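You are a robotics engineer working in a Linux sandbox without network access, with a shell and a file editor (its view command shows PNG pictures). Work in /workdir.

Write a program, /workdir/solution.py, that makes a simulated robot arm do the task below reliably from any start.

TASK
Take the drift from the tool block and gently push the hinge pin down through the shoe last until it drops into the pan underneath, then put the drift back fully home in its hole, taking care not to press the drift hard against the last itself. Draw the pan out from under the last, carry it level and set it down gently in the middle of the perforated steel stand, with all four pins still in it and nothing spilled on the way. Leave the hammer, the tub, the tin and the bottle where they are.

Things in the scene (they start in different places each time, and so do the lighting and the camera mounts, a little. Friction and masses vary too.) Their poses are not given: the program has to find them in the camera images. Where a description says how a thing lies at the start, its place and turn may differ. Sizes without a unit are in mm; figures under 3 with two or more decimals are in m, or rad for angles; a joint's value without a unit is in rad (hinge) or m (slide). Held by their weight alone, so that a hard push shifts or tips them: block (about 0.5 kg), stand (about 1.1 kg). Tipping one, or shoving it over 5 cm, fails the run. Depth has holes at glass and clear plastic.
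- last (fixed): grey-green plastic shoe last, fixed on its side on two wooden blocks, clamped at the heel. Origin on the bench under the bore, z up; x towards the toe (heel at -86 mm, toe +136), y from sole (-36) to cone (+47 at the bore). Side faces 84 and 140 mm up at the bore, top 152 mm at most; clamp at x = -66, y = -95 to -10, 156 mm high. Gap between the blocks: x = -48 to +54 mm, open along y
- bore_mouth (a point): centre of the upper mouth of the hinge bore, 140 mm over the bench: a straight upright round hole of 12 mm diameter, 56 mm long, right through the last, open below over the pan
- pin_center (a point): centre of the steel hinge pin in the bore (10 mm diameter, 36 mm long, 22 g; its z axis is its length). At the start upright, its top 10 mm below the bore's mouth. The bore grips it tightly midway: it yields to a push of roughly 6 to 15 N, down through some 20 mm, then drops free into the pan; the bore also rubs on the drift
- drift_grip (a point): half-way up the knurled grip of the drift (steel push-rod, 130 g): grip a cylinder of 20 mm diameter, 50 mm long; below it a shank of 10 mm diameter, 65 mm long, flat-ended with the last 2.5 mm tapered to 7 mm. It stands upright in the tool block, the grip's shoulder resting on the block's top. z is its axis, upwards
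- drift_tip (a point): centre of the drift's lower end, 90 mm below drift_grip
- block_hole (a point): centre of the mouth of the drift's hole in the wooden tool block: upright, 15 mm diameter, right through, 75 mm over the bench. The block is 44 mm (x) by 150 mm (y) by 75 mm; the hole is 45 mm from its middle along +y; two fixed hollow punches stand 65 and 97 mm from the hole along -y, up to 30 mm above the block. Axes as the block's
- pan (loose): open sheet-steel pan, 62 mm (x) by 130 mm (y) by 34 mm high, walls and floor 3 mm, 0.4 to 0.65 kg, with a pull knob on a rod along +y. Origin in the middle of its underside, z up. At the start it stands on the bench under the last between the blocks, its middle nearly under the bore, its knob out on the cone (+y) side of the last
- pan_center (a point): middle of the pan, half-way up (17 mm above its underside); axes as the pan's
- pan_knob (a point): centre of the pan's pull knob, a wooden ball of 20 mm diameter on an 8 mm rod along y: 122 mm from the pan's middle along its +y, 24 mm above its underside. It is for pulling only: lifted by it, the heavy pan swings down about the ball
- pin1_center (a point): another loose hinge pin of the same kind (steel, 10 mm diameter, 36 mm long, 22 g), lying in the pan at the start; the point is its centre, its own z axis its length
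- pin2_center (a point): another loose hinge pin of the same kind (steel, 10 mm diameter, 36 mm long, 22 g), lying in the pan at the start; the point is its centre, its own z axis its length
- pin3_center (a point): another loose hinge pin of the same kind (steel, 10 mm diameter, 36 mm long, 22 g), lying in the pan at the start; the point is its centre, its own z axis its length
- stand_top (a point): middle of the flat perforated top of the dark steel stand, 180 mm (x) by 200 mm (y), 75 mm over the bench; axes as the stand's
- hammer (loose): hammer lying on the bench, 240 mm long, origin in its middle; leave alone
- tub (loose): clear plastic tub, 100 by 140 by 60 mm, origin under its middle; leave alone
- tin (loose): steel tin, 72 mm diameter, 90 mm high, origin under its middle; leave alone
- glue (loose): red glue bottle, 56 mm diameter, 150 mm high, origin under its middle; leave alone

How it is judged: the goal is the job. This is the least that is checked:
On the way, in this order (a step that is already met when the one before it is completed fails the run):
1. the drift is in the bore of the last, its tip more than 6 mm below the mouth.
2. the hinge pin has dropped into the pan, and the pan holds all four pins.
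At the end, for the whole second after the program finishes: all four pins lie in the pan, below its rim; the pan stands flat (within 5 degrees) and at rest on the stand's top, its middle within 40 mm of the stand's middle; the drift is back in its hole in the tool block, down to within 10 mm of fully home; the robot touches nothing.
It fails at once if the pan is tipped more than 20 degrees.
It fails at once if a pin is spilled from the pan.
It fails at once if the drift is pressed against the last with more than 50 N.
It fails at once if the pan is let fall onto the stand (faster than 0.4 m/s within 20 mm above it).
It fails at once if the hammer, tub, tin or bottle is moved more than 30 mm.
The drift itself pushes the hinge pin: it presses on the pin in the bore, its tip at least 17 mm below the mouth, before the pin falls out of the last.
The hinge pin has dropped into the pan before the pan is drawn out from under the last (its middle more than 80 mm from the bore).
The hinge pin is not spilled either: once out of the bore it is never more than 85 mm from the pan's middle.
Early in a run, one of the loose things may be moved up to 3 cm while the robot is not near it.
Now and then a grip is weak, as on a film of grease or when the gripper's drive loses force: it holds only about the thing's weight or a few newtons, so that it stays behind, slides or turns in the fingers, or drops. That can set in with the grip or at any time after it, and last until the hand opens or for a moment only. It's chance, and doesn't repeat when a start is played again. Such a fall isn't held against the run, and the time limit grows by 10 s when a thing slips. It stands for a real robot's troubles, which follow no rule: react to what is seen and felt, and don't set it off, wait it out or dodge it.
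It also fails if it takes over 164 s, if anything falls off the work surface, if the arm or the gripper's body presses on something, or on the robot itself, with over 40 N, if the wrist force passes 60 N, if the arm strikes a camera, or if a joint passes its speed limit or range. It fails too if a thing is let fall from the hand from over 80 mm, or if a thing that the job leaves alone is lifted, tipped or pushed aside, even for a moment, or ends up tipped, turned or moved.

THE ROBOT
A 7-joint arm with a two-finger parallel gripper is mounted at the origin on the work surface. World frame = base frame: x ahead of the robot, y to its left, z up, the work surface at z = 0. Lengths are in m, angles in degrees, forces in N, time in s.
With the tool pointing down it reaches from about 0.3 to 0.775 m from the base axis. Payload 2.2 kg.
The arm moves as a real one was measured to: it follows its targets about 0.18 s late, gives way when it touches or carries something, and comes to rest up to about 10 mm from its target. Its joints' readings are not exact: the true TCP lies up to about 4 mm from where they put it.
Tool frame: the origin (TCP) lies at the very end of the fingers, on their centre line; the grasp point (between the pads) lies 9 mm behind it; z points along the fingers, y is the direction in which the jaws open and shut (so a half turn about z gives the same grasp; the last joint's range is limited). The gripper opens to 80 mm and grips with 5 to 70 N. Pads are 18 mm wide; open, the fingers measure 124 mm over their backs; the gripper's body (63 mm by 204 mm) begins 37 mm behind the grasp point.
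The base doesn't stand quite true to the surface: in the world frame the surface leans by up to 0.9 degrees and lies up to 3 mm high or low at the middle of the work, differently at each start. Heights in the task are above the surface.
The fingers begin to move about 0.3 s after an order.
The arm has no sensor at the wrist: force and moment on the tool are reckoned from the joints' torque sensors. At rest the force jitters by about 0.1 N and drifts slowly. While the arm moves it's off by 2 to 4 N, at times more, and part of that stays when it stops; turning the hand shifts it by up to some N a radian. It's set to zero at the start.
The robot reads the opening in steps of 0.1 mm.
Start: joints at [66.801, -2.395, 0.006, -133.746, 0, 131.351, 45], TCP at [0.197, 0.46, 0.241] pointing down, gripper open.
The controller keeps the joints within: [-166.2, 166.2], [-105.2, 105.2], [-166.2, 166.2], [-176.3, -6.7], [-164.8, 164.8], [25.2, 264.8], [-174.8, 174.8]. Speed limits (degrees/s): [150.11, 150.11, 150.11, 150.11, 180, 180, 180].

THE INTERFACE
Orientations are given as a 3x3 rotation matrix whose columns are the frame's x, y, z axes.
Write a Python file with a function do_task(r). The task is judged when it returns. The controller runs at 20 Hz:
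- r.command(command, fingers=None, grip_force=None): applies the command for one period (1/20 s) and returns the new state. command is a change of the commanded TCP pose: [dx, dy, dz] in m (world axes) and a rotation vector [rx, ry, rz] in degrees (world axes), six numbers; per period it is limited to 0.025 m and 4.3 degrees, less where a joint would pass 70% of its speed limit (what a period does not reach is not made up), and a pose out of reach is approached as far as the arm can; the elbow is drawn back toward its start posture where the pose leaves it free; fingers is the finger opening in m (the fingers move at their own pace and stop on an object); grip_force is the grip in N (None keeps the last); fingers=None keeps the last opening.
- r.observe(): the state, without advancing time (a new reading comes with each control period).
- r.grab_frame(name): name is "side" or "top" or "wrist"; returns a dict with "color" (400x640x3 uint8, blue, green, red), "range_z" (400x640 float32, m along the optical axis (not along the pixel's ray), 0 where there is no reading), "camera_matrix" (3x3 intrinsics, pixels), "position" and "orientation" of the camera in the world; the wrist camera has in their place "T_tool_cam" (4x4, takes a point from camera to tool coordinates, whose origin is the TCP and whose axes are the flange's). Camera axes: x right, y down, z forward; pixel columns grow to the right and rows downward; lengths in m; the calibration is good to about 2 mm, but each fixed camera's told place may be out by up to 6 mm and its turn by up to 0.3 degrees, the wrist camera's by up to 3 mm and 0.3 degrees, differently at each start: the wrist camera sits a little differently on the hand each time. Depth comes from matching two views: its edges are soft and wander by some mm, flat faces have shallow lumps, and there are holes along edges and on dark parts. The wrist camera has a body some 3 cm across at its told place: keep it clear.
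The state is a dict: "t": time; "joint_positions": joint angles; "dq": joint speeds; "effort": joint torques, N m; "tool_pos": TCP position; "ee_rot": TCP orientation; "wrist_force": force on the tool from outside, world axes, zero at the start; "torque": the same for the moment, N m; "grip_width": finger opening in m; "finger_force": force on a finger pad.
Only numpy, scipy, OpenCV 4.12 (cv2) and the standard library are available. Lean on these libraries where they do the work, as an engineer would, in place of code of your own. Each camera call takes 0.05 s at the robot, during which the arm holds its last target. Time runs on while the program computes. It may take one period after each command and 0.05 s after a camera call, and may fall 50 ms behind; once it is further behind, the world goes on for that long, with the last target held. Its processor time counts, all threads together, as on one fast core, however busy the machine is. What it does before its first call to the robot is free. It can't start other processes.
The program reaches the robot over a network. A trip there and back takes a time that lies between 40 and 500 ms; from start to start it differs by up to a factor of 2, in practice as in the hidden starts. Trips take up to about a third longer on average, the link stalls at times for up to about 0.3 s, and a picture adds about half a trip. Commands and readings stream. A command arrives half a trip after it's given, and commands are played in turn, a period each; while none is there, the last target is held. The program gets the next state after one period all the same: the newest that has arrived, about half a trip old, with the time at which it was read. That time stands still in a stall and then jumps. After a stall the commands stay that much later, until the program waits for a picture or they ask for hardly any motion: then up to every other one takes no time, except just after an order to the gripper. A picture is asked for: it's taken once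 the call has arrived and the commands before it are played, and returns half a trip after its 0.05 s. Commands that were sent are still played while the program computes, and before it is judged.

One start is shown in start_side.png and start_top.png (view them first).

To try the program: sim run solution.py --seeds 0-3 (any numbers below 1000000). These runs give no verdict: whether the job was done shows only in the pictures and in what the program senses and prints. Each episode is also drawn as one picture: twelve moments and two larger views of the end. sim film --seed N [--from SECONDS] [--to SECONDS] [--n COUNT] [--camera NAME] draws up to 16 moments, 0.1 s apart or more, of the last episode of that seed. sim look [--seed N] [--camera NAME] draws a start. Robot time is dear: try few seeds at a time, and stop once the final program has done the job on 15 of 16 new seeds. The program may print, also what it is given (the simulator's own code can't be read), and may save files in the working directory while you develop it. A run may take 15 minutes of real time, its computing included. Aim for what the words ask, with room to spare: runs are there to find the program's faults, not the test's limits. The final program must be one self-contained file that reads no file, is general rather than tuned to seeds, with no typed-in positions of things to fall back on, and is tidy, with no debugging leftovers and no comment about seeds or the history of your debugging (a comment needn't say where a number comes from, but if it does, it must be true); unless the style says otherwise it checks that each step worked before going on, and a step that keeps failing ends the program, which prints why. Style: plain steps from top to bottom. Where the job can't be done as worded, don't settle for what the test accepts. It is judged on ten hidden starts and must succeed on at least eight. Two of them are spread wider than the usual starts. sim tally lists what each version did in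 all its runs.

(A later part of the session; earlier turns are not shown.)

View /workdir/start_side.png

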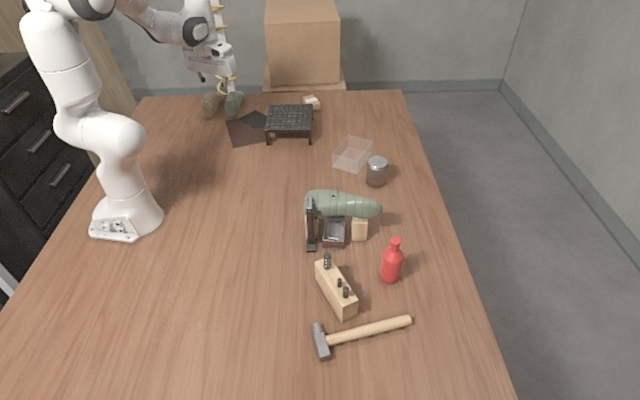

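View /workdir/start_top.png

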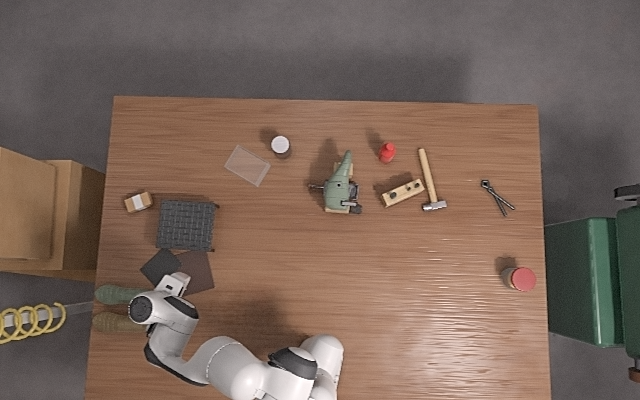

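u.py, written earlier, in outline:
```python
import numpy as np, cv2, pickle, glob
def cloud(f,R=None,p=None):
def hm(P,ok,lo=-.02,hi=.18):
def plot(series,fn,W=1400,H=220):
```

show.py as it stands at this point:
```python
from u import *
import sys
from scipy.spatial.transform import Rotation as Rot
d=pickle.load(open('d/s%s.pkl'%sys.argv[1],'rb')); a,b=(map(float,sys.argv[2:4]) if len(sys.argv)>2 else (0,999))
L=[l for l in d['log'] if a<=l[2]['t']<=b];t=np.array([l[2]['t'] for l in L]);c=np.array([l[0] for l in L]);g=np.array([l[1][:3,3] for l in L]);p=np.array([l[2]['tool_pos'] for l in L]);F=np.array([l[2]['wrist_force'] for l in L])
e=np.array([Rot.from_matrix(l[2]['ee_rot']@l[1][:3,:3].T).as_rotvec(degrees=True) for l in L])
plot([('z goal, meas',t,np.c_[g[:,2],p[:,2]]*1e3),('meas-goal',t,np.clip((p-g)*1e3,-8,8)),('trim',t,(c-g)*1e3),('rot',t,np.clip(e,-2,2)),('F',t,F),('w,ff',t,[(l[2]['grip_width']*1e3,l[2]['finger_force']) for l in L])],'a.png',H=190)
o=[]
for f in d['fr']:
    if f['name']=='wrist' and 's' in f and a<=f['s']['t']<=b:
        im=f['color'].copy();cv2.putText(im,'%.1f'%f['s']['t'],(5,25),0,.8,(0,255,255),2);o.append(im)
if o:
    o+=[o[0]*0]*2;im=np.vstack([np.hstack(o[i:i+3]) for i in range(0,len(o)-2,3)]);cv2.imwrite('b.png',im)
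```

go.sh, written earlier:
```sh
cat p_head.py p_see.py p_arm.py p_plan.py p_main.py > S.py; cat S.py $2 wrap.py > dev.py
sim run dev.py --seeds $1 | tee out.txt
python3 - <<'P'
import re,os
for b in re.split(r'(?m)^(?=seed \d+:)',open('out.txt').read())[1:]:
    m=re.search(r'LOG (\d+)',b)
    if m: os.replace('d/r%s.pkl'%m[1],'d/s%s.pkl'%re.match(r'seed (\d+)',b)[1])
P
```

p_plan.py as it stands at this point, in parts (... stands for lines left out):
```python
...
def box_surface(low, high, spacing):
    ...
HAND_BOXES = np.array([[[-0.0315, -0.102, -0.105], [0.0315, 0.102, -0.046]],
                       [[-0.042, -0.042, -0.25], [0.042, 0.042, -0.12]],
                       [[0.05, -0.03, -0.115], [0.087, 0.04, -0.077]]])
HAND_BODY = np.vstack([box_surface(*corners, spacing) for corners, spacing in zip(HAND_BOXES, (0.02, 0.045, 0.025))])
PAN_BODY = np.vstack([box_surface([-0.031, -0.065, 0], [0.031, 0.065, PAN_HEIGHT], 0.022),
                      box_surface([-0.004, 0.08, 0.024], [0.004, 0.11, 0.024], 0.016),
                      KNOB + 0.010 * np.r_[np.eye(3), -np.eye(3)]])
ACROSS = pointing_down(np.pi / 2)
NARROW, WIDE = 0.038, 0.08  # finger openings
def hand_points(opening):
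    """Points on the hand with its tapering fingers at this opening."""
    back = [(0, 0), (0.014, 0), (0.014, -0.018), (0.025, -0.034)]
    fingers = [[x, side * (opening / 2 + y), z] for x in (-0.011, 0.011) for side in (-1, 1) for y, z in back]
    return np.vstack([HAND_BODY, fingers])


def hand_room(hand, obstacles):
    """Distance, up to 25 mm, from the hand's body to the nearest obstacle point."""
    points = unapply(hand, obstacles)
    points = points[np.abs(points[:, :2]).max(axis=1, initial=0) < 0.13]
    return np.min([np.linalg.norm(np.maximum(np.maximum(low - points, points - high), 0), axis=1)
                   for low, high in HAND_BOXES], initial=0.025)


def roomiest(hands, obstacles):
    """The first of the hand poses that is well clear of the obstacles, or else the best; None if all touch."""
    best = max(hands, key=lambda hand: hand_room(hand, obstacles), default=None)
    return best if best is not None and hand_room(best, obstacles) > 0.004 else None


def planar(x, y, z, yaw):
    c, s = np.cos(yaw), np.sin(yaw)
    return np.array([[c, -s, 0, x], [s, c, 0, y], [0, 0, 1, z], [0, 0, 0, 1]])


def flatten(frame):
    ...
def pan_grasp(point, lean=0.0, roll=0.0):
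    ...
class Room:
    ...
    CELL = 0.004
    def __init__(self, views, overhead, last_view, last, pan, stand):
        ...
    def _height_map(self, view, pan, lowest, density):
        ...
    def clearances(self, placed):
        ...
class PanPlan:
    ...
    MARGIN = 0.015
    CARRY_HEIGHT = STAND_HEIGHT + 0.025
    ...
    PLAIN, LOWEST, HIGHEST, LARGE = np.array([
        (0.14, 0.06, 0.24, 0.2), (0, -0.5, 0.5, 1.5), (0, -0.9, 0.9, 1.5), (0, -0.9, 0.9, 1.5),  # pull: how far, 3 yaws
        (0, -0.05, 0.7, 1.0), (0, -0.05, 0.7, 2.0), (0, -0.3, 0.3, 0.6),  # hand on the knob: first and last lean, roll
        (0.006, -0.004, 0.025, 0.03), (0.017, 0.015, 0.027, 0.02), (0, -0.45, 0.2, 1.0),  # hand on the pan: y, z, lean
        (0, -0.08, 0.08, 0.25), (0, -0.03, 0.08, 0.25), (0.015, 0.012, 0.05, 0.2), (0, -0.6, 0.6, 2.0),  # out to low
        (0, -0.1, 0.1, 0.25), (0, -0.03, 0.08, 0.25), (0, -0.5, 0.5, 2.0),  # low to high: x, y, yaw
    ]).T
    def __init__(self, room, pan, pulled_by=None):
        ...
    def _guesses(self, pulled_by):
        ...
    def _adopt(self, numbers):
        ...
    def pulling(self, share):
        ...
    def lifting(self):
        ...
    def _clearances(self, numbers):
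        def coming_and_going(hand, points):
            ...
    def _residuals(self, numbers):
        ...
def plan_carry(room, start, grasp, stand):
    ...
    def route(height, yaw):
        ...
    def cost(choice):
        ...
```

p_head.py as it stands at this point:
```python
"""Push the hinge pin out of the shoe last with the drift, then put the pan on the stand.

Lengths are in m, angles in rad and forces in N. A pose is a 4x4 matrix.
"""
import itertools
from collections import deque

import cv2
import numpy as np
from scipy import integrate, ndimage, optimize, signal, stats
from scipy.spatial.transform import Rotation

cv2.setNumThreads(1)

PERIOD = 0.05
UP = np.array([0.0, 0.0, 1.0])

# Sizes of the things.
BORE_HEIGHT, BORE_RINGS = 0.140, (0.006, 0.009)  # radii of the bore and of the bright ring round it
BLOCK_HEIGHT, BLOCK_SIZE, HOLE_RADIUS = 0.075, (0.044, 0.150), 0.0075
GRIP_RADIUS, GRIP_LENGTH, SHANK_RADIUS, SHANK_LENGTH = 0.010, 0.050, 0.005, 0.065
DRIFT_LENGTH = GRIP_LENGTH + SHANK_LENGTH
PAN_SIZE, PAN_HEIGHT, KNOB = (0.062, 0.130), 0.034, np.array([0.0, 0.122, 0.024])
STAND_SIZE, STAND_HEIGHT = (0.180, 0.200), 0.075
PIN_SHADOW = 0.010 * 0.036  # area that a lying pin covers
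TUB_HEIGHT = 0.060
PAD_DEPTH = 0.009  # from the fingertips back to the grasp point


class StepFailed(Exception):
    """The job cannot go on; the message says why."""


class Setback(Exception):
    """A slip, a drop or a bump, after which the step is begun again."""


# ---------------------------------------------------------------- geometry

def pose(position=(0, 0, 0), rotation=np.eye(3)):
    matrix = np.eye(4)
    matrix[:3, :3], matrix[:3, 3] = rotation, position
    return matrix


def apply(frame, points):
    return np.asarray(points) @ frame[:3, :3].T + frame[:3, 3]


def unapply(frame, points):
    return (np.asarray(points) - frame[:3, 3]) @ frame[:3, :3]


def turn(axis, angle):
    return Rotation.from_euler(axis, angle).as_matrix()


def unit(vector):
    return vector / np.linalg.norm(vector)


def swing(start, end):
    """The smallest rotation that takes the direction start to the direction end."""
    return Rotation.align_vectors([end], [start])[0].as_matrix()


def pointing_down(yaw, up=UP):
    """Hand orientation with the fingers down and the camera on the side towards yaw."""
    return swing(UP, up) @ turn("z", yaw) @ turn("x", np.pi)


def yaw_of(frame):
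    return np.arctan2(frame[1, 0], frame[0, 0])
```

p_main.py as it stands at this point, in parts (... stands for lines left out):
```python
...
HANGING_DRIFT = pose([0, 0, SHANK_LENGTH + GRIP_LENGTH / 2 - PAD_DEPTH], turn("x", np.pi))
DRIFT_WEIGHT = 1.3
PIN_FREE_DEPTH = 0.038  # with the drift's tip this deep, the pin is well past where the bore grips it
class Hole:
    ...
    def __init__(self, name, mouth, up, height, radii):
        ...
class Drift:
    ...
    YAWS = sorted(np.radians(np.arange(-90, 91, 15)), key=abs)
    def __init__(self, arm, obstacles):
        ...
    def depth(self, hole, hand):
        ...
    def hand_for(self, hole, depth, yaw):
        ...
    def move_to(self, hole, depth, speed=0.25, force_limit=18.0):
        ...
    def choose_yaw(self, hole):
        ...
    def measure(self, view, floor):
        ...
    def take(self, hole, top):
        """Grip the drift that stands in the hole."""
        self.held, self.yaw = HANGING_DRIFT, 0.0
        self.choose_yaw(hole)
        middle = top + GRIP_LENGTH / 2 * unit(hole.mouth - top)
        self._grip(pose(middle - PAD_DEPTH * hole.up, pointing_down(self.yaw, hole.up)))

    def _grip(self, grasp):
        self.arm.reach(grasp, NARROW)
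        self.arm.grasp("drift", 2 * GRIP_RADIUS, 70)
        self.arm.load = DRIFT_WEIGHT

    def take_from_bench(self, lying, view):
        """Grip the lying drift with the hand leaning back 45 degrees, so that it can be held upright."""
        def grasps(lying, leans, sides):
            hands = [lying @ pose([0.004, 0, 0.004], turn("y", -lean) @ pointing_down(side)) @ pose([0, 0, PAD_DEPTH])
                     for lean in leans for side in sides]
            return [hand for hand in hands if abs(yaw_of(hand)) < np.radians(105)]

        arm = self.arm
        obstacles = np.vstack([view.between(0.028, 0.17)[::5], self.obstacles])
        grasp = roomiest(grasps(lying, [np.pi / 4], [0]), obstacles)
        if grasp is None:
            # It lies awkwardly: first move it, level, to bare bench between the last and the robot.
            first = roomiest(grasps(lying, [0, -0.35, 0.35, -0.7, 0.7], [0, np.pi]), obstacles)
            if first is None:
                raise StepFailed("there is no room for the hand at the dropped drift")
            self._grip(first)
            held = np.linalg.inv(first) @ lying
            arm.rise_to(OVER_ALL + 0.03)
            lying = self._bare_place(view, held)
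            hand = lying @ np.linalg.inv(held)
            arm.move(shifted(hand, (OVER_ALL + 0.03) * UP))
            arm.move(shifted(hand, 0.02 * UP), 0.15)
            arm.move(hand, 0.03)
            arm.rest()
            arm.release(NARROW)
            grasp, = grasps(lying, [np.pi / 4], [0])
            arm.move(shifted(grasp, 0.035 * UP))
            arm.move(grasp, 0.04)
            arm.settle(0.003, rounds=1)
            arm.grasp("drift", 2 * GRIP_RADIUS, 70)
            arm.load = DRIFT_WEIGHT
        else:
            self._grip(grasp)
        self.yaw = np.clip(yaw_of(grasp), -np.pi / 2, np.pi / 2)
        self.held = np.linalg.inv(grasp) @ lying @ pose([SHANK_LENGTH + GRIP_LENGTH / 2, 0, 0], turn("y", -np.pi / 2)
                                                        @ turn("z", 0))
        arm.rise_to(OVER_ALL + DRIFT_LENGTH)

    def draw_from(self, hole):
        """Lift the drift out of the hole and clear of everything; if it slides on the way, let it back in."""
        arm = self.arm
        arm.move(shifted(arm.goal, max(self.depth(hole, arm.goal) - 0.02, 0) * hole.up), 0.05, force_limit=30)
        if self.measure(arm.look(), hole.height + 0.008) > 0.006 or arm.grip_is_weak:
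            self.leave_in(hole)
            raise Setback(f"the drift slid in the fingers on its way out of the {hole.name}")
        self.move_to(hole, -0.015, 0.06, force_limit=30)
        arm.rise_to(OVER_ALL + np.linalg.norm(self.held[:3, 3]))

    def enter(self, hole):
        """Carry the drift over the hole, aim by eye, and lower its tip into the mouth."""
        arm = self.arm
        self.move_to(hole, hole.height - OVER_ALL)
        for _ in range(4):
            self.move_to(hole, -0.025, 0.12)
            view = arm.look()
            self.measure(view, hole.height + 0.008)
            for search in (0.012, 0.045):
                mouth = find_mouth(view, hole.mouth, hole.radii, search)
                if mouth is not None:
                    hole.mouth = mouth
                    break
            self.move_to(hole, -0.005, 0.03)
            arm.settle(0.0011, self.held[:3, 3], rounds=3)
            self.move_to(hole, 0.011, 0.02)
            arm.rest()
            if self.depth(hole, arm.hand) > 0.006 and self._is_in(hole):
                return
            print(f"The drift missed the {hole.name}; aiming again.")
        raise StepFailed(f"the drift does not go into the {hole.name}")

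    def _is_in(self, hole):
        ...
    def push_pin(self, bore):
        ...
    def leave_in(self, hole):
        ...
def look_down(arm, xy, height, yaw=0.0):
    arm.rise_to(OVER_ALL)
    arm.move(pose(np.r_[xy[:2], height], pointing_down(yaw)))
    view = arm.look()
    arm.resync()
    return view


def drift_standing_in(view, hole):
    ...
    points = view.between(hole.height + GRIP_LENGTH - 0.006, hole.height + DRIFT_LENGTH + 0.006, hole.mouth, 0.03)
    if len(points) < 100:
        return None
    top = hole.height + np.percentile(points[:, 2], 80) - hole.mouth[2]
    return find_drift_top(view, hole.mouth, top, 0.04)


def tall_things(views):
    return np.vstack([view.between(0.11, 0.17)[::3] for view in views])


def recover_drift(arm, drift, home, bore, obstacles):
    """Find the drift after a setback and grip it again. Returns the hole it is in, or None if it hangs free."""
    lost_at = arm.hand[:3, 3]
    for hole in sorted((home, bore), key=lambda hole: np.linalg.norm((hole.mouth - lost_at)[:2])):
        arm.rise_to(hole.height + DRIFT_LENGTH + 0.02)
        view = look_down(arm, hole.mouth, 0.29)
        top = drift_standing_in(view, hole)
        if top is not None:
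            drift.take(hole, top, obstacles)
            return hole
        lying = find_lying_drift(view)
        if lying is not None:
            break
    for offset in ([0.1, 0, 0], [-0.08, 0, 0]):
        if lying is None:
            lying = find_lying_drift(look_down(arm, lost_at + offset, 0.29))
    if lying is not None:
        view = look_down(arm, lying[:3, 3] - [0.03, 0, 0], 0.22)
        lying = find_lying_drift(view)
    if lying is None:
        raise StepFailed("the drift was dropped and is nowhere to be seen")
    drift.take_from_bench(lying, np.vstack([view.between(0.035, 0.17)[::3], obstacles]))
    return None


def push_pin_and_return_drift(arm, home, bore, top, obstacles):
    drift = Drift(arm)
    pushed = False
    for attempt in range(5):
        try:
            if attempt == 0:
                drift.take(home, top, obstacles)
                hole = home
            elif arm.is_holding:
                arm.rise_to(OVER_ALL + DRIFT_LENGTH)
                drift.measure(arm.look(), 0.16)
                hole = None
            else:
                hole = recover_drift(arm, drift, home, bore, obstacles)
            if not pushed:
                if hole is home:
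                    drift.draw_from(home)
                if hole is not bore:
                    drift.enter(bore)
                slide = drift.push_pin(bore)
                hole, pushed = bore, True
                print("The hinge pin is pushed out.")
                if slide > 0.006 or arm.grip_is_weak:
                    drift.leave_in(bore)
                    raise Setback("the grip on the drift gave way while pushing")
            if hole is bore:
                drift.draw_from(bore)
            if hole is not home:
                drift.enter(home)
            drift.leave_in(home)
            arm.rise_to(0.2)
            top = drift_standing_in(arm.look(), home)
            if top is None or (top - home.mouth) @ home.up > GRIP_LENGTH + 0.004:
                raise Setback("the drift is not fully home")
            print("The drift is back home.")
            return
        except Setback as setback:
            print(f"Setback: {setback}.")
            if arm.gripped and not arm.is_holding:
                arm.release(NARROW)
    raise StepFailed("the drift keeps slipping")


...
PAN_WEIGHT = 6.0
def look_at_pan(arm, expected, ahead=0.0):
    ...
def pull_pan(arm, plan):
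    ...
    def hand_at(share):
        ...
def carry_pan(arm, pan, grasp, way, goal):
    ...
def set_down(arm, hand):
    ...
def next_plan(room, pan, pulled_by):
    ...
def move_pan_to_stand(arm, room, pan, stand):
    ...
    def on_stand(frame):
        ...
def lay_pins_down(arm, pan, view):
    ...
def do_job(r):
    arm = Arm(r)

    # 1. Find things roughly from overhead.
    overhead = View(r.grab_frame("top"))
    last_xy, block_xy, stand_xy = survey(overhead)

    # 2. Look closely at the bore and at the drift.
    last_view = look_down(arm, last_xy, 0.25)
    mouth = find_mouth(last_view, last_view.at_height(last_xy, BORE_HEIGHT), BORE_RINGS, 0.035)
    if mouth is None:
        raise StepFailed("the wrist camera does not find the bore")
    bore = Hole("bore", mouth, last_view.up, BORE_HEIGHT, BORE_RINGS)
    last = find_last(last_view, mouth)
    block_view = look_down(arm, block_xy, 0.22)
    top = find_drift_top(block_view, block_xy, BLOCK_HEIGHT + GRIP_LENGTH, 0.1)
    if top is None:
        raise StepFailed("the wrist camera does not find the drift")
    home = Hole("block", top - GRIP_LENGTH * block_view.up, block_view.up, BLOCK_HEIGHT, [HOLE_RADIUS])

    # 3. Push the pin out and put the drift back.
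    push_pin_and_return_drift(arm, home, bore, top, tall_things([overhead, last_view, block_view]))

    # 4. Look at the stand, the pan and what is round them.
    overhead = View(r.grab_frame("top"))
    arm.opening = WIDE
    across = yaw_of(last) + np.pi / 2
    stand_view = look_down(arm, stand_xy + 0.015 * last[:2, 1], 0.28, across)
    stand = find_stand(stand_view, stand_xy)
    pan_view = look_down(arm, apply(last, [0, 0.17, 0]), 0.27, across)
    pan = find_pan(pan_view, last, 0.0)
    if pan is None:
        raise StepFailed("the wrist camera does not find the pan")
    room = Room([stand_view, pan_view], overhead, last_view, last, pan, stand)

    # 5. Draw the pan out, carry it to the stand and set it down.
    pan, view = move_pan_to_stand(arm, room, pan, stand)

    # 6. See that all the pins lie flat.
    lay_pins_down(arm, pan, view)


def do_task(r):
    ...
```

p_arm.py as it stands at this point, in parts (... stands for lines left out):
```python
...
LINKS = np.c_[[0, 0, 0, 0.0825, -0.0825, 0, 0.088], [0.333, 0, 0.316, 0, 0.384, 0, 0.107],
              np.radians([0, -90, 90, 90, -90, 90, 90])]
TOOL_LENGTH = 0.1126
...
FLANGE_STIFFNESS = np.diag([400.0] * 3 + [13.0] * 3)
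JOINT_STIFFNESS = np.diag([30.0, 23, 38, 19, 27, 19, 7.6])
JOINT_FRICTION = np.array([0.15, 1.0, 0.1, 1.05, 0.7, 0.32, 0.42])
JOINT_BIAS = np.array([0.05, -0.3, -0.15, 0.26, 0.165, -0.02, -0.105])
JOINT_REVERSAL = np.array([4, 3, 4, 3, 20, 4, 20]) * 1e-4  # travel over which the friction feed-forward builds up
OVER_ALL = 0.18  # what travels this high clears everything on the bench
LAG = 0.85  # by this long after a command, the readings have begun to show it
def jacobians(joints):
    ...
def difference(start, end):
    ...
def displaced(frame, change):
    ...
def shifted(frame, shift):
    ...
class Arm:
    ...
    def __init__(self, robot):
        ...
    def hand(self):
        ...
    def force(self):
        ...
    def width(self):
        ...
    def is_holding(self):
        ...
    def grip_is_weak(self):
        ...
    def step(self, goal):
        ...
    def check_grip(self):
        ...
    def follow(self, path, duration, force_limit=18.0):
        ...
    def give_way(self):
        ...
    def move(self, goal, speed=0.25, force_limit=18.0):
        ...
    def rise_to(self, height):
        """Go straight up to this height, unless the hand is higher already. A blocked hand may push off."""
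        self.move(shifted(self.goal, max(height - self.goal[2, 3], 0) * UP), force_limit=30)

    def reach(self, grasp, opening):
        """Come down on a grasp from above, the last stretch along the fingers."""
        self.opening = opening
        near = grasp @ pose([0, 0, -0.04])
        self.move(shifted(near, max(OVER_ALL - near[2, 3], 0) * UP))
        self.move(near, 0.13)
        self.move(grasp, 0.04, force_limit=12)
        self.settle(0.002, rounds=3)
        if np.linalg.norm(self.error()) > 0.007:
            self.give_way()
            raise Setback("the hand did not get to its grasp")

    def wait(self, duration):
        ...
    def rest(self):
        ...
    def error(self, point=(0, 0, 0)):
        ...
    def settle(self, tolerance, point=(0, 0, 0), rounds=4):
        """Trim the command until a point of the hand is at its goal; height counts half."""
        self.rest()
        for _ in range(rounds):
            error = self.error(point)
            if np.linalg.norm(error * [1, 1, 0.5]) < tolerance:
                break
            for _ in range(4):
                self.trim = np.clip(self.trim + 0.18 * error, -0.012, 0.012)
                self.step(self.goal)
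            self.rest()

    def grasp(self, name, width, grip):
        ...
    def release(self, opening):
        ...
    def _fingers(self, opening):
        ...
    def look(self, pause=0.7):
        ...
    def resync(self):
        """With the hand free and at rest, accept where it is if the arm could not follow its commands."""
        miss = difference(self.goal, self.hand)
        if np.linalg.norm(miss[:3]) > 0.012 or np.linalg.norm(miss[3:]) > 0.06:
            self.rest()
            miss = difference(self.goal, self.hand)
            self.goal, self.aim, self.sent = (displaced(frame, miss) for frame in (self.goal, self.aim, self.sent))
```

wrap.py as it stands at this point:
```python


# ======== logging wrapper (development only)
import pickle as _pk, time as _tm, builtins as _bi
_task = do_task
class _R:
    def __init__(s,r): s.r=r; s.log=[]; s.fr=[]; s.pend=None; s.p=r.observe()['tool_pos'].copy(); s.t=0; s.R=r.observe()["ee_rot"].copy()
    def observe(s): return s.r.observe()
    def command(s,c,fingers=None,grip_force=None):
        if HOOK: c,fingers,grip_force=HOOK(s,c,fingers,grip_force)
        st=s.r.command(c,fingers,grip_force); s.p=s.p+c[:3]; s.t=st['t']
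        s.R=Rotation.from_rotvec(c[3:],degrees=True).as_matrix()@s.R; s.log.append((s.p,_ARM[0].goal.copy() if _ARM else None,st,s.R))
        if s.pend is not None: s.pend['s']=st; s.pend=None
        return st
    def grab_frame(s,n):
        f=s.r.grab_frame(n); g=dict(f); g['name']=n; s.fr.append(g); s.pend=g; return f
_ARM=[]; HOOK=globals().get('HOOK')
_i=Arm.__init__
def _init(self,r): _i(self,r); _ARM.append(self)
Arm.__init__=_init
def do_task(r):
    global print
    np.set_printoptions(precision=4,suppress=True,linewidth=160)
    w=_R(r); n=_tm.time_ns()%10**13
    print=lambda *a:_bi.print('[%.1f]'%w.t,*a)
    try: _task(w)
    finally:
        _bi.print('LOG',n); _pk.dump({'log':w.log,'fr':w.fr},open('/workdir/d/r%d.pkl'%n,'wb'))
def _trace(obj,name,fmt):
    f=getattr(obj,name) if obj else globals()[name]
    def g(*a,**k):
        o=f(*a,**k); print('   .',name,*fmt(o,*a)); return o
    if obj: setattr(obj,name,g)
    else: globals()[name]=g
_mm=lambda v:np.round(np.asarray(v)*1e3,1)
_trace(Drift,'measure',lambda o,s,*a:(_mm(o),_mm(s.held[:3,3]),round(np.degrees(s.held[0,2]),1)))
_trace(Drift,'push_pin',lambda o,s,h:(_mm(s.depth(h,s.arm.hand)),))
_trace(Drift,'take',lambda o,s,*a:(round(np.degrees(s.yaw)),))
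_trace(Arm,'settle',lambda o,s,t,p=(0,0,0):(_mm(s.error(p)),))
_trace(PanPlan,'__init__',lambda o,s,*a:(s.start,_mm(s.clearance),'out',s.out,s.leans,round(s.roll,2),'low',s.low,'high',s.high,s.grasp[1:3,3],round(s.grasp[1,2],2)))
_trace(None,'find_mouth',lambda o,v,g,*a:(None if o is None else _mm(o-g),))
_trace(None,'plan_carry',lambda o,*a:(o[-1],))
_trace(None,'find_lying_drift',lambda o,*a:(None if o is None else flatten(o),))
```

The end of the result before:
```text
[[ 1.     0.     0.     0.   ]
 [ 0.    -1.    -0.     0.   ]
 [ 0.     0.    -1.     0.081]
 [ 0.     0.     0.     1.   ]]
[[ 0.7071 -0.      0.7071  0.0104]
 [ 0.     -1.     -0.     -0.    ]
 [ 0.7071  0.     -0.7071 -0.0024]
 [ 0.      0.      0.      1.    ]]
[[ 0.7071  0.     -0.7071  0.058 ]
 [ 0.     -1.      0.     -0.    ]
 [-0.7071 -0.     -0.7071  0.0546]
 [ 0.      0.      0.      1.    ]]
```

```bash
cd /workdir; python3 - <<'E'
def sub(s,a,b):
    assert a in s,a
    return s.replace(a,b)
p=open('p_plan.py').read()
i=p.index("def hand_room");j=p.index("def roomiest")
p=p[:i]+'''def hand_room(hand, obstacles):
    """Distance, up to 25 mm, from the hand's body to the nearest obstacle point, also as it comes from above."""
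    near = obstacles[np.linalg.norm(obstacles[:, :2] - hand[:2, 3], axis=1) < 0.22]
    points = unapply(hand, np.vstack([near - above * UP for above in (0, 0.04, 0.08)]))
    return np.min([np.linalg.norm(np.maximum(np.maximum(low - points, points - high), 0), axis=1)
                   for low, high in HAND_BOXES], initial=0.025)


'''+p[j:]
p=sub(p,"def planar(",'''def bare_spot(overhead, near):
    """A place (x, y) in easy reach, not far from near, with nothing round it on the bench."""
    radius, bearing = np.meshgrid(np.arange(0.36, 0.6, 0.02), np.radians(np.arange(-50, 51, 4)))
    spots = np.c_[(radius * np.cos(bearing)).ravel(), (radius * np.sin(bearing)).ravel()]
    room = spatial.KDTree(overhead.between(0.018, 0.17)[:, :2]).query(spots, k=[8])[0][:, 0]
    return spots[np.argmax(np.minimum(room, 0.15) - 0.05 * np.linalg.norm(spots - near[:2], axis=1))]


def planar(''')
open('p_plan.py','w').write(p)
h=open('p_head.py').read().replace("signal, stats","signal, spatial, stats");open('p_head.py','w').write(h)
m=open('p_main.py').read()
i=m.index("    def take_from_bench");j=m.index("    def draw_from")
m=m[:i]+'''    def take_from_bench(self, near, overhead):
        """Grip the lying drift with the hand leaning back by 45 degrees, so that it can then be held upright."""
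        arm = self.arm
        for _ in range(2):
            view = look_down(arm, near[:2] - [0.02, 0], 0.22)
            lying = find_lying_drift(view)
            if lying is None:
                raise Setback("the dropped drift has rolled away")
            obstacles = np.vstack([view.between(0.03, 0.17)[::9], self.obstacles])
            grasp = roomiest(self._lying_grasps(lying, [np.pi / 4], [0]), obstacles)
            if grasp is not None:
                self._grip(grasp)
                self.yaw = np.clip(yaw_of(grasp), -np.pi / 2, np.pi / 2)
                tip = lying @ pose([SHANK_LENGTH + GRIP_LENGTH / 2, 0, 0], turn("y", -np.pi / 2))
                self.held = np.linalg.inv(grasp) @ tip
                arm.rise_to(OVER_ALL + SHANK_LENGTH + GRIP_LENGTH / 2)
                return
            # It lies awkwardly: first move it, as it lies, to a bare part of the bench.
            grasp = roomiest(self._lying_grasps(lying, [0, -0.35, 0.35, -0.7, 0.7], [0, np.pi]), obstacles)
            if grasp is None:
                break
            self._grip(grasp)
            arm.rise_to(OVER_ALL + 0.02)
            near = view.at_height(bare_spot(overhead, near), GRIP_RADIUS)
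            spin = np.copysign(np.pi / 2, yaw_of(grasp)) - yaw_of(grasp)
            hand = pose(near, turn("z", spin)) @ shifted(grasp, -lying[:3, 3])
            arm.move(shifted(hand, OVER_ALL * UP))
            arm.move(shifted(hand, 0.02 * UP), 0.2)
            arm.move(hand, 0.03)
            arm.rest()
            arm.release(NARROW)
        raise StepFailed("there is no room for the hand at the dropped drift")

    @staticmethod
    def _lying_grasps(lying, leans, sides):
        """Grasps across the lying drift's grip, as far as the last joint's range allows."""
        hands = [lying @ pose([0.004, 0, 0.005], turn("y", -lean) @ pointing_down(side)) @ pose([0, 0, PAD_DEPTH])
                 for lean in leans for side in sides]
        return [hand for hand in hands if abs(yaw_of(hand)) < np.radians(105)]

'''+m[j:]
m=sub(m,'''        self.move_to(hole, hole.height - OVER_ALL)
''','''        self.choose_yaw(hole)
        self.move_to(hole, hole.height - OVER_ALL)
''')
m=sub(m,'''            for search in (0.012, 0.045):
                mouth = find_mouth(view, hole.mouth, hole.radii, search)
                if mouth is not None:
                    hole.mouth = mouth
                    break
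''','''            mouth = find_mouth(view, hole.mouth, hole.radii, 0.012)
            if mouth is None:
                mouth = find_mouth(view, hole.mouth, hole.radii, 0.045)
            if mouth is None:
                print(f"The mouth of the {hole.name} is not to be seen; looking from higher up.")
                hover += 0.015
                continue
            hole.mouth = mouth
''')
m=sub(m,'''        for _ in range(4):
            self.move_to(hole, -0.025, 0.12)''','''        hover = 0.025
        for _ in range(5):
            self.move_to(hole, -hover, 0.1)''')
m=sub(m,"if self.measure(arm.look(), hole.height + 0.008) > 0.006","if self.measure(arm.look(pause=0.3), hole.height + 0.008) > 0.006")
m=sub(m,'''def tall_things(views):
    return np.vstack([view.between(0.11, 0.17)[::3] for view in views])
''','''def tall_things(views, home):
    """Points that could be in the way of the hand at a hole, without the drift's own."""
    points = np.vstack([view.between(0.088, 0.17)[::2 if view.hand is None else 12] for view in views])
    return points[np.linalg.norm(points[:, :2] - home.mouth[:2], axis=1) > 0.035]
''')
i=m.index("def recover_drift");j=m.index("    pushed = False")
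m=m[:i]+'''def recover_drift(arm, drift, home, bore, overhead):
    """Find the drift after a setback and grip it again. Returns the hole it is in, or None if it hangs free."""
    lost_at = arm.hand[:3, 3]
    holes = sorted((home, bore), key=lambda hole: np.linalg.norm((hole.mouth - lost_at)[:2]))
    midway = (home.mouth + bore.mouth) / 2
    arm.rise_to(holes[0].height + DRIFT_LENGTH + 0.02)
    for place in (holes[0].mouth, holes[1].mouth, midway + [0.12, 0, 0], midway - [0.1, 0, 0]):
        view = look_down(arm, place, 0.285)
        for hole in holes:
            top = drift_standing_in(view, hole)
            if top is not None:
                drift.take(hole, top)
                return hole
        lying = find_lying_drift(view)
        if lying is not None:
            drift.take_from_bench(lying[:3, 3], overhead)
            return None
    raise StepFailed("the drift was dropped and is nowhere to be seen")


def push_pin_and_return_drift(arm, drift, home, bore, overhead):
'''+m[j:]
m=sub(m,"drift.take(home, top, obstacles)","drift.take(home, home.mouth + GRIP_LENGTH * home.up)")
m=sub(m,"recover_drift(arm, drift, home, bore, obstacles)","recover_drift(arm, drift, home, bore, overhead)")
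m=sub(m,"    push_pin_and_return_drift(arm, home, bore, top, tall_things([overhead, last_view, block_view]))","    drift = Drift(arm, tall_things([overhead, last_view, block_view], home))\n    push_pin_and_return_drift(arm, drift, home, bore, overhead)")
m=sub(m,"            arm.rise_to(0.2)\n            top = drift_standing_in(arm.look(), home)","            top = drift_standing_in(look_down(arm, home.mouth, 0.2, drift.yaw), home)")
open('p_main.py','w').write(m)
a=open('p_arm.py').read()
a=sub(a,"self.move(shifted(near, max(OVER_ALL - near[2, 3], 0) * UP))","self.move(shifted(near, max(OVER_ALL - near[2, 3], min(self.goal[2, 3] - near[2, 3], 0.03), 0) * UP))")
a=a.replace("max(OVER_ALL - near[2, 3], min(self.goal[2, 3] - near[2, 3], 0.03), 0)","max(OVER_ALL - near[2, 3], 0)")
open('p_arm.py','w').write(a)
E
sed -i "s/^_trace(Drift,'take',/_trace(Drift,'choose_yaw',/" wrap.py
bash go.sh 33,14 h_drop.py | grep -v -E "drawn"
```

```text
seed 33: ran (156.54 s, 8.09 s of it while the program computed)
  peaks (forces smoothed over 0.04 s; joint_speed as a share of its limit): {'wrist_N': 7.69, 'joint_speed': 0.69}
  printed:
    [5.2]    . find_mouth [10.5  1.5 -0. ]
    [8.7]    . choose_yaw 30
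    [14.5]    . settle [-0.7  0.1 -0.4]
    [18.2]    . measure 0.6 [ 0.4 -0.2 80.4] 0.6
    [19.5]    . choose_yaw 30
    [21.1] Setback: the drift slipped out of the fingers.
    [24.3]    . find_lying_drift [ 0.5086 -0.2758  0.0134 -2.4295]
    [28.1]    . find_lying_drift [ 0.5065 -0.2776  0.0117 -2.4296]
    [34.3]    . settle [-1.  -0.9 -0.4]
    [46.7]    . find_lying_drift [ 0.3364 -0.2287  0.0133 -1.6126]
    [55.1]    . settle [-0.   0.1 -1.4]
    [57.7]    . choose_yaw 60
    [66.5]    . measure 2.1 [53.8 -1.8 55.7] -39.5
    [66.5]    . find_mouth [ 0.2  2.5 -2.5]
    [72.2]    . settle [1.  0.3 6.9]
    [74.7]    . measure 0.3 [53.8 -1.8 56.1] -39.4
    [79.0]    . measure 0.5 [51.9 -1.8 57.3] -38.3
    [79.0]    . push_pin 57.5
    [79.0] The hinge pin is pushed out.
    [80.9]    . measure 0.4 [52.6 -1.2 57.2] -38.6
    [81.8]    . choose_yaw 60
    [85.7]    . measure 0.1 [52.7 -0.9 57.3] -38.6
    [85.7]    . find_mouth [ 1.1  3.7 -2.3]
    [91.4]    . settle [-0.4 -0.1  8.4]
    [94.1]    . measure 0.2 [52.6 -0.9 57.1] -38.6
    [102.7] The drift is back home.
    [111.8]    . __init__ [-0.0011  0.0032  0.      0.0558] 11.0 out [-0.0095  0.096   0.      0.234 ] [0.0251 0.248 ] -0.03 low [-0.0095  0.126   0.0169  0.3798] high [-0.0095  0.1434  0.1     0.4441] [0.0072 0.0081] -0.15
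    [119.4]    . settle [ 1.2 -0.6 -1.2]
    [126.0]    . settle [-2.5 -0.2 -2.9]
    [131.0]    . __init__ [-0.0069  0.0965  0.      0.2061] 11.5 out [-0.0069  0.0965  0.      0.2061] [0.     0.0082] -0.0 low [-0.0074  0.1235  0.0178  0.377 ] high [-0.0076  0.1465  0.1     0.4457] [0.0069 0.0081] -0.09
    [131.0]    . plan_carry [-0.074   0.3631  0.1     0.3491]
    [136.5]    . settle [-0.6 -0.1 -0.1]
    [141.1]    . settle [ 0.1 -0.7 -0.5]
    [154.3] The pan is on the stand, 2 mm from its middle.
    [154.3] All pins lie below the rim; they cover as much of the floor as 4.2 pins.
    [154.3] Done.
    LOG 630937468587
seed 14: ran (34.16 s, 2.96 s of it while the program computed)
  peaks (forces smoothed over 0.04 s; joint_speed as a share of its limit): {'wrist_N': 2.98, 'joint_speed': 0.37}
  printed:
    [5.8]    . find_mouth [ 3.4 -3.2 -0.5]
    [9.1]    . choose_yaw 0
    [13.3]    . settle [-1.2 -0.1 -2.1]
    [16.5] The grip on the drift is weak (6 N); gripping again.
    [20.1]    . measure 0.9 [-0.6  0.9 81.9] 0.4
    [21.4]    . choose_yaw 0
    [24.4] Setback: the drift slipped out of the fingers.
    [28.4]    . find_lying_drift [ 0.6157 -0.2458  0.0159  1.7382]
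    [31.7]    . find_lying_drift [ 0.6156 -0.2449  0.014   1.7592]
    [31.7] Stopped: there is no room for the hand at the dropped drift.
    LOG 631200712435
2 run
```

```bash
cd /workdir; cp d/s14.pkl d/c14.pkl; python3 -c "
from u import *
L=pickle.load(open('d/s33.pkl','rb'))['log'];V=np.array([l[2]['dq'] for l in L]);Q=np.array([l[2]['joint_positions'] for l in L])
i=abs(V).argmax(0);print(abs(V).max(0),[L[k][2]['t'] for k in i],Q.min(0),Q.max(0),sep='\n')
for l in L[::8]:
    if 55<l[2]['t']<68 : print(round(l[2]['t'],1),l[1][:3,3],l[2]['tool_pos'],l[2]['joint_positions'].round())
"; python3 show.py 33 54 104
```

View /workdir/a.png

```text
[ 91.7068  67.6973 103.7864  52.1134  38.2909  66.4861  80.5448]
[58.0917, 43.125, 58.0917, 38.1, 129.7333, 43.125, 38.1]
[-128.8954  -59.17    -27.6972 -169.7502  -51.0061   91.2514  -78.528 ]
[  66.8022   36.2218  121.0096 -102.4753   15.261   187.1689  161.7714]
55.2 [ 0.3359 -0.2391  0.0121] [ 0.336  -0.2391  0.0133] [-129.  -59.  121. -156.  -17.  187.  161.]
55.6 [ 0.3359 -0.2391  0.0121] [ 0.336  -0.2389  0.0131] [-129.  -59.  121. -156.  -17.  187.  161.]
56.0 [ 0.3359 -0.2391  0.0121] [ 0.3359 -0.2387  0.0128] [-129.  -59.  121. -156.  -18.  187.  161.]
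56.4 [ 0.3359 -0.2391  0.0121] [ 0.3359 -0.2387  0.0126] [-129.  -59.  121. -156.  -18.  187.  162.]
56.8 [ 0.3359 -0.2391  0.0177] [ 0.3358 -0.2387  0.0126] [-129.  -59.  121. -156.  -18.  187.  162.]
57.2 [ 0.3359 -0.2391  0.141 ] [ 0.3359 -0.2387  0.0126] [-129.  -59.  121. -156.  -18.  187.  162.]
57.6 [ 0.3359 -0.2391  0.2644] [ 0.3367 -0.2423  0.0255] [-128.  -57.  118. -156.  -21.  186.  162.]
57.9 [ 0.3368 -0.2382  0.27  ] [ 0.3527 -0.2546  0.1269] [-115.  -48.   99. -159.  -25.  176.  154.]
58.4 [ 0.3456 -0.2297  0.2695] [ 0.3403 -0.2421  0.2529] [ -80.  -39.   60. -162.  -26.  154.  137.]
58.8 [ 0.3595 -0.2162  0.2688] [ 0.3383 -0.2381  0.2481] [ -78.  -38.   58. -162.  -26.  154.  137.]
59.2 [ 0.3735 -0.2026  0.2681] [ 0.3474 -0.2291  0.2472] [ -76.  -35.   56. -160.  -29.  151.  133.]
59.6 [ 0.3875 -0.189   0.2674] [ 0.3607 -0.2156  0.2471] [ -71.  -31.   54. -158.  -32.  147.  126.]
60.0 [ 0.4015 -0.1754  0.2667] [ 0.3752 -0.2011  0.2466] [ -67.  -26.   51. -155.  -34.  142.  118.]
60.4 [ 0.4155 -0.1618  0.266 ] [ 0.3881 -0.1881  0.2463] [ -62.  -22.   49. -151.  -36.  137.  111.]
60.8 [ 0.4296 -0.1482  0.2653] [ 0.4016 -0.1744  0.246 ] [ -57.  -17.   46. -148.  -37.  133.  103.]
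61.2 [ 0.4436 -0.1347  0.2646] [ 0.4161 -0.1582  0.2451] [ -51.  -12.   42. -144.  -37.  127.   94.]
61.6 [ 0.4576 -0.1211  0.2639] [ 0.4278 -0.1449  0.2444] [ -46.   -9.   39. -141.  -37.  123.   87.]
62.0 [ 0.4716 -0.1075  0.2633] [ 0.4431 -0.1288  0.2437] [ -40.   -4.   35. -136.  -37.  118.   77.]
62.4 [ 0.4856 -0.0939  0.2626] [ 0.4555 -0.1165  0.2432] [ -35.   -0.   32. -132.  -37.  114.   69.]
62.8 [ 0.4996 -0.0803  0.2619] [ 0.4695 -0.1033  0.2425] [ -29.    3.   29. -128.  -37.  110.   60.]
63.2 [ 0.5136 -0.0667  0.2612] [ 0.4855 -0.0887  0.2418] [ -22.    8.   25. -123.  -37.  105.   50.]
63.6 [ 0.5276 -0.0532  0.2605] [ 0.4998 -0.076   0.2411] [ -17.   11.   22. -118.  -37.  102.   40.]
64.0 [ 0.5407 -0.0404  0.2598] [ 0.5139 -0.0636  0.2404] [ -12.   15.   18. -114.  -37.   98.   31.]
64.5 [ 0.5459 -0.0354  0.2596] [ 0.5287 -0.0509  0.2397] [  -7.   18.   15. -109.  -37.   95.   21.]
64.7 [ 0.5459 -0.0356  0.2446] [ 0.539  -0.0421  0.2392] [  -3.   21.   12. -105.  -37.   92.   14.]
65.2 [ 0.5459 -0.0356  0.2446] [ 0.5489 -0.0377  0.2388] [   2.   23.    8. -102.  -37.   91.    8.]
66.6 [ 0.5459 -0.0355  0.2441] [ 0.551  -0.0394  0.224 ] [   9.   24.    0. -103.  -36.   94.    8.]
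67.0 [ 0.5461 -0.0334  0.2266] [ 0.551  -0.0394  0.224 ] [   9.   24.    0. -103.  -36.   94.    8.]
67.4 [ 0.5462 -0.0326  0.2199] [ 0.5516 -0.0387  0.2202] [  10.   24.   -1. -103.  -35.   95.    8.]
67.8 [ 0.5462 -0.0326  0.2199] [ 0.5525 -0.0373  0.2109] [  11.   24.   -3. -105.  -35.   98.    8.]
```

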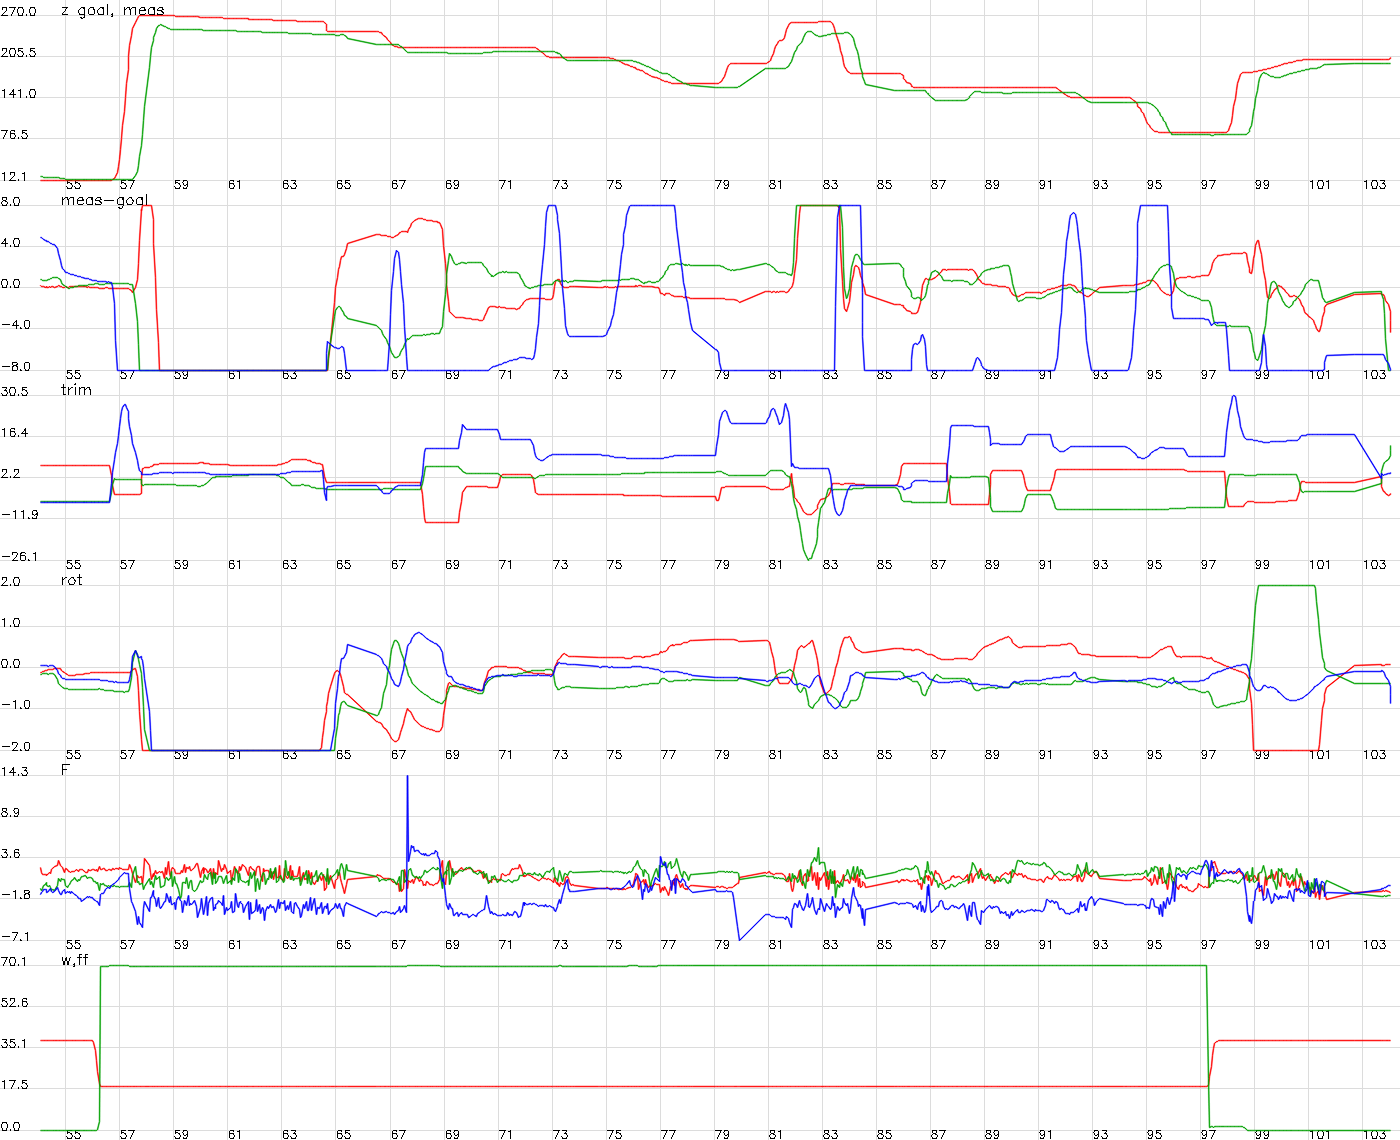

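```bash
cd /workdir; python3 - <<'E'
def sub(s,a,b):
    assert a in s,a
    return s.replace(a,b)
m=open('p_main.py').read()
m=sub(m,'''            grasp = roomiest(self._lying_grasps(lying, [0, -0.35, 0.35, -0.7, 0.7], [0, np.pi]), obstacles)
            if grasp is None:
                break
            self._grip(grasp)
            arm.rise_to(OVER_ALL + 0.02)
            near = view.at_height(bare_spot(overhead, near), GRIP_RADIUS)
            spin = np.copysign(np.pi / 2, yaw_of(grasp)) - yaw_of(grasp)
''','''            # Jaws that come down askew turn it square as they close.
            sides = [side + skew for skew in (0, 0.35, -0.35, 0.7, -0.7) for side in (0, np.pi)]
            grasp = roomiest(self._lying_grasps(lying, [0, -0.35, 0.35, -0.7, 0.7], sides), obstacles)
            if grasp is None:
                break
            self._grip(grasp, opening=0.052)
            arm.rise_to(OVER_ALL + 0.02)
            near = view.at_height(bare_spot(overhead, near), GRIP_RADIUS)
            tipwards = np.sign(grasp[:3, 0] @ lying[:3, 0])
            spin = np.copysign(np.pi / 2, -near[1] * tipwards) - yaw_of(grasp)  # leaves its tip pointing inwards
''')
m=sub(m,'''    def _grip(self, grasp):
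        self.arm.reach(grasp, NARROW)''','''    def _grip(self, grasp, opening=NARROW):
        self.arm.reach(grasp, opening)''')
m=sub(m,'''as far as the last joint's range allows."""
        hands = [lying @ pose([0.004, 0, 0.005], turn("y", -lean) @ pointing_down(side)) @ pose([0, 0, PAD_DEPTH])
                 for lean in leans for side in sides]
        return [hand for hand in hands if abs(yaw_of(hand)) < np.radians(105)]''','''but none that overturns the last joint or cramps the arm."""
        hands = [lying @ pose([0.004, 0, 0.005], turn("z", side) @ turn("y", -lean) @ pointing_down(0))
                 @ pose([0, 0, PAD_DEPTH]) for side in sides for lean in leans]
        return [hand for hand in hands
                if abs(yaw_of(hand)) < np.radians(105) and np.linalg.norm(apply(hand, [0, 0, -0.22])[:2]) > 0.36]''')
m=sub(m,'''            view = arm.look()
            self.measure(view, hole''','''            view = arm.look()
            arm.resync()
            self.measure(view, hole''')
open('p_main.py','w').write(m)
a=open('p_arm.py').read()
a=sub(a,"np.linalg.norm(miss[:3]) > 0.012","np.linalg.norm(miss[:3]) > 0.01")
a=sub(a,"max(height - self.goal[2, 3], 0) * UP), force_limit=30)","max(height - self.goal[2, 3], 0) * UP), 0.16, force_limit=30)")
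open('p_arm.py','w').write(a)
E
cat > h_a.py <<'E'
# drop the drift just over the bore; lose the knob half-way; weak grip on the pan while it is lifted
_s={'d':0,'k':0,'p':0}
def HOOK(w,c,f,g):
    a=_ARM[0]
    if _s['d']==0 and a.gripped=='drift' and a.goal[1,3]>-.2 and .2<a.goal[2,3]<.222: _s['d']=1
    if 0<_s['d']<12: _s['d']+=1; f=.024
    if a.gripped=='knob' and _s['k']<200:
        _s['k']+=1
        if 28<_s['k']<45: f=.026
    if a.gripped=='pan' and _s['p']>=0:
        _s['p']+=1
        if a.goal[2,3]>.05 or _s['p']>1000: g=5; _s['p']=1001
    elif _s['p']>1000: _s['p']=-1
    return c,f,g
E
cat > h_b.py <<'E'
# weak grip from the start of the push; drop the pan just off the bench
_s={'d':0,'p':0}
def HOOK(w,c,f,g):
    a=_ARM[0]
    if _s['d']==0 and a.gripped=='drift' and a.goal[1,3]>-.2 and a.goal[2,3]<.205 : _s['d']=1
    if _s['d']==1:
        g=5
        if not a.gripped: _s['d']=2
    if _s['p']==0 and a.gripped=='pan' and a.goal[2,3]>.06: _s['p']=1
    if 0<_s['p']<12: _s['p']+=1; f=.066
    return c,f,g
E
(bash go.sh 14 h_drop.py; bash go.sh 13 h_a.py;  bash go.sh 16 h_b.py) | grep -v -E "drawn|choose|settle"
```

```text
seed 14: ran (30.85 s, 2.84 s of it while the program computed)
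  peaks (forces smoothed over 0.04 s; joint_speed as a share of its limit): {'wrist_N': 2.94, 'joint_speed': 0.37}
  printed:
    [5.7]    . find_mouth [ 3.4 -3.2 -0.5]
    [17.0]    . measure 0.4 [-0.5  0.6 81.4] 0.1
    [21.4] Setback: the drift slipped out of the fingers.
    [25.3]    . find_lying_drift [ 0.6154 -0.2468  0.0157  1.7383]
    [28.5]    . find_lying_drift [ 0.6152 -0.2462  0.014   1.7383]
    [28.5] Stopped: there is no room for the hand at the dropped drift.
    LOG 1093851028525
1 run
seed 13: ran (169.33 s, 6.71 s of it while the program computed)
  peaks (forces smoothed over 0.04 s; joint_speed as a share of its limit): {'wrist_N': 12.82, 'joint_speed': 0.37}
  printed:
    [5.6]    . find_mouth [-3.9 -2.1 -0.1]
    [17.6]    . measure 0.2 [ 1.   1.2 81.2] -0.0
    [21.5]    . measure 0.1 [ 0.2  0.8 81.3] 0.5
    [21.5]    . find_mouth [ 0.6 -0.6  0.8]
    [29.4]    . measure 17.7 [57.8 -3.4 80.4] -26.5
    [31.2] Setback: the drift slipped out of the fingers.
    [44.0]    . measure 2.0 [-4.3  1.5 82.9] 2.3
    [44.0]    . push_pin 48.1
    [44.0] The hinge pin is pushed out.
    [45.8]    . measure 0.7 [-5.2  1.9 82.2] 2.9
    [50.2]    . measure 0.4 [-5.9  1.5 82.5] 3.3
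    [50.2]    . find_mouth [2.6 0.9 0.4]
    [56.5]    . measure 0.6 [-6.   1.7 81.9] 3.4
    [62.6] The drift is back home.
    [72.4]    . __init__ [-0.0024  0.014   0.     -0.0279] 12.0 out [-0.0127  0.1346  0.      0.1417] [0.0008 0.015 ] -0.01 low [-0.0127  0.1348  0.015   0.1415] high [-0.0127  0.135   0.1     0.1412] [0.006 0.008] 0.0
    [92.2]    . __init__ [-0.0058  0.0682  0.      0.0161] 12.1 out [-0.0131  0.1324  0.      0.1331] [0.0032 0.0281] -0.02 low [-0.0131  0.1337  0.015   0.1313] high [-0.0131  0.1346  0.1     0.1299] [0.006 0.008] -0.0
    [108.7]    . __init__ [-0.0113  0.1306  0.      0.1191] 13.6 out [-0.0113  0.1306  0.      0.1191] [0. 0.] -0.0 low [-0.0113  0.1327  0.015   0.116 ] high [-0.0113  0.1342  0.1     0.1137] [0.006 0.008] -0.0
    [108.7]    . plan_carry [-0.1753  0.4738  0.1     0.    ]
    [126.8] Setback: the grip on the pan gave way.
    [129.4]    . __init__ [-0.0084  0.1292  0.      0.1052] 13.5 out [-0.0084  0.1292  0.      0.1052] [0. 0.] -0.0 low [-0.0084  0.1319  0.015   0.1009] high [-0.0084  0.1339  0.1     0.0978] [0.006 0.008] -0.0
    [129.4]    . plan_carry [-0.1753  0.4738  0.1     0.    ]
    [141.7] Setback: the grip on the pan gave way.
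    [144.3]    . __init__ [-0.0036  0.1293  0.      0.1052] 13.5 out [-0.0036  0.1293  0.      0.1052] [0. 0.] -0.0 low [-0.0036  0.132   0.015   0.101 ] high [-0.0036  0.1339  0.1     0.0979] [0.006 0.008] -0.0
    [144.3]    . plan_carry [-0.1753  0.4738  0.1     0.    ]
    [167.3] The pan is on the stand, 17 mm from its middle.
    [167.3] All pins lie below the rim; they cover as much of the floor as 3.9 pins.
    [167.3] Done.
    LOG 1186887977186
1 run
seed 16: ran (127.59 s, 4.78 s of it while the program computed)
  peaks (forces smoothed over 0.04 s; joint_speed as a share of its limit): {'wrist_N': 11.39, 'joint_speed': 0.34}
  printed:
    [5.7]    . find_mouth [ 5.9  6.3 -0.4]
    [16.8] The grip on the drift is weak (3 N); gripping again.
    [20.3]    . measure 0.2 [-0.2 -0.7 81.2] 0.4
    [24.5]    . measure 0.4 [-0.3 -0.7 80.8] 0.4
    [24.5]    . find_mouth [ 0.4 -0.   0.4]
    [28.8]    . measure 0.2 [-0.3 -1.1 81. ] 0.4
    [33.2]    . measure 2.8 [-2.8 -1.1 78.2] 2.0
    [33.2]    . push_pin 41.8
    [33.2] The hinge pin is pushed out.
    [36.2] Setback: the grip on the drift gave way while pushing.
    [45.1]    . measure 0.2 [-1.7 -2.4 81.1] 0.2
    [49.5]    . measure 0.4 [-2.  -3.2 80.7] 0.3
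    [49.5]    . find_mouth [1.4 1.1 1.3]
    [56.1]    . measure 0.4 [-1.8 -3.5 81.1] 0.3
    [62.2] The drift is back home.
    [71.8]    . __init__ [ 0.0039 -0.008   0.      0.0698] 17.7 out [0.0022 0.14   0.     0.    ] [0. 0.] 0.0 low [0.0022 0.14   0.015  0.    ] high [0.0022 0.14   0.1    0.    ] [0.006 0.008] -0.0
    [88.0]    . __init__ [ 0.004   0.1389  0.     -0.0138] 24.1 out [ 0.004   0.1389  0.     -0.0138] [0. 0.] 0.0 low [ 0.004   0.1389  0.015  -0.0138] high [ 0.004   0.1389  0.1    -0.0138] [0.006 0.008] -0.0
    [88.0]    . plan_carry [-0.0488  0.4933  0.1     0.    ]
    [100.7] Setback: the pan slipped out of the fingers.
    [103.8]    . __init__ [ 0.0088  0.1424  0.     -0.0019] 27.4 out [ 0.0088  0.1424  0.     -0.0019] [0. 0.] 0.0 low [ 0.0088  0.1424  0.015  -0.0019] high [ 0.0088  0.1424  0.1    -0.0019] [0.006 0.008] -0.0
    [103.8]    . plan_carry [-0.0488  0.4933  0.1     0.    ]
    [125.8] The pan is on the stand, 5 mm from its middle.
    [125.8] Stopped: only about 1.0 pins are to be seen in the pan.
    LOG 1618419430857
1 run
```

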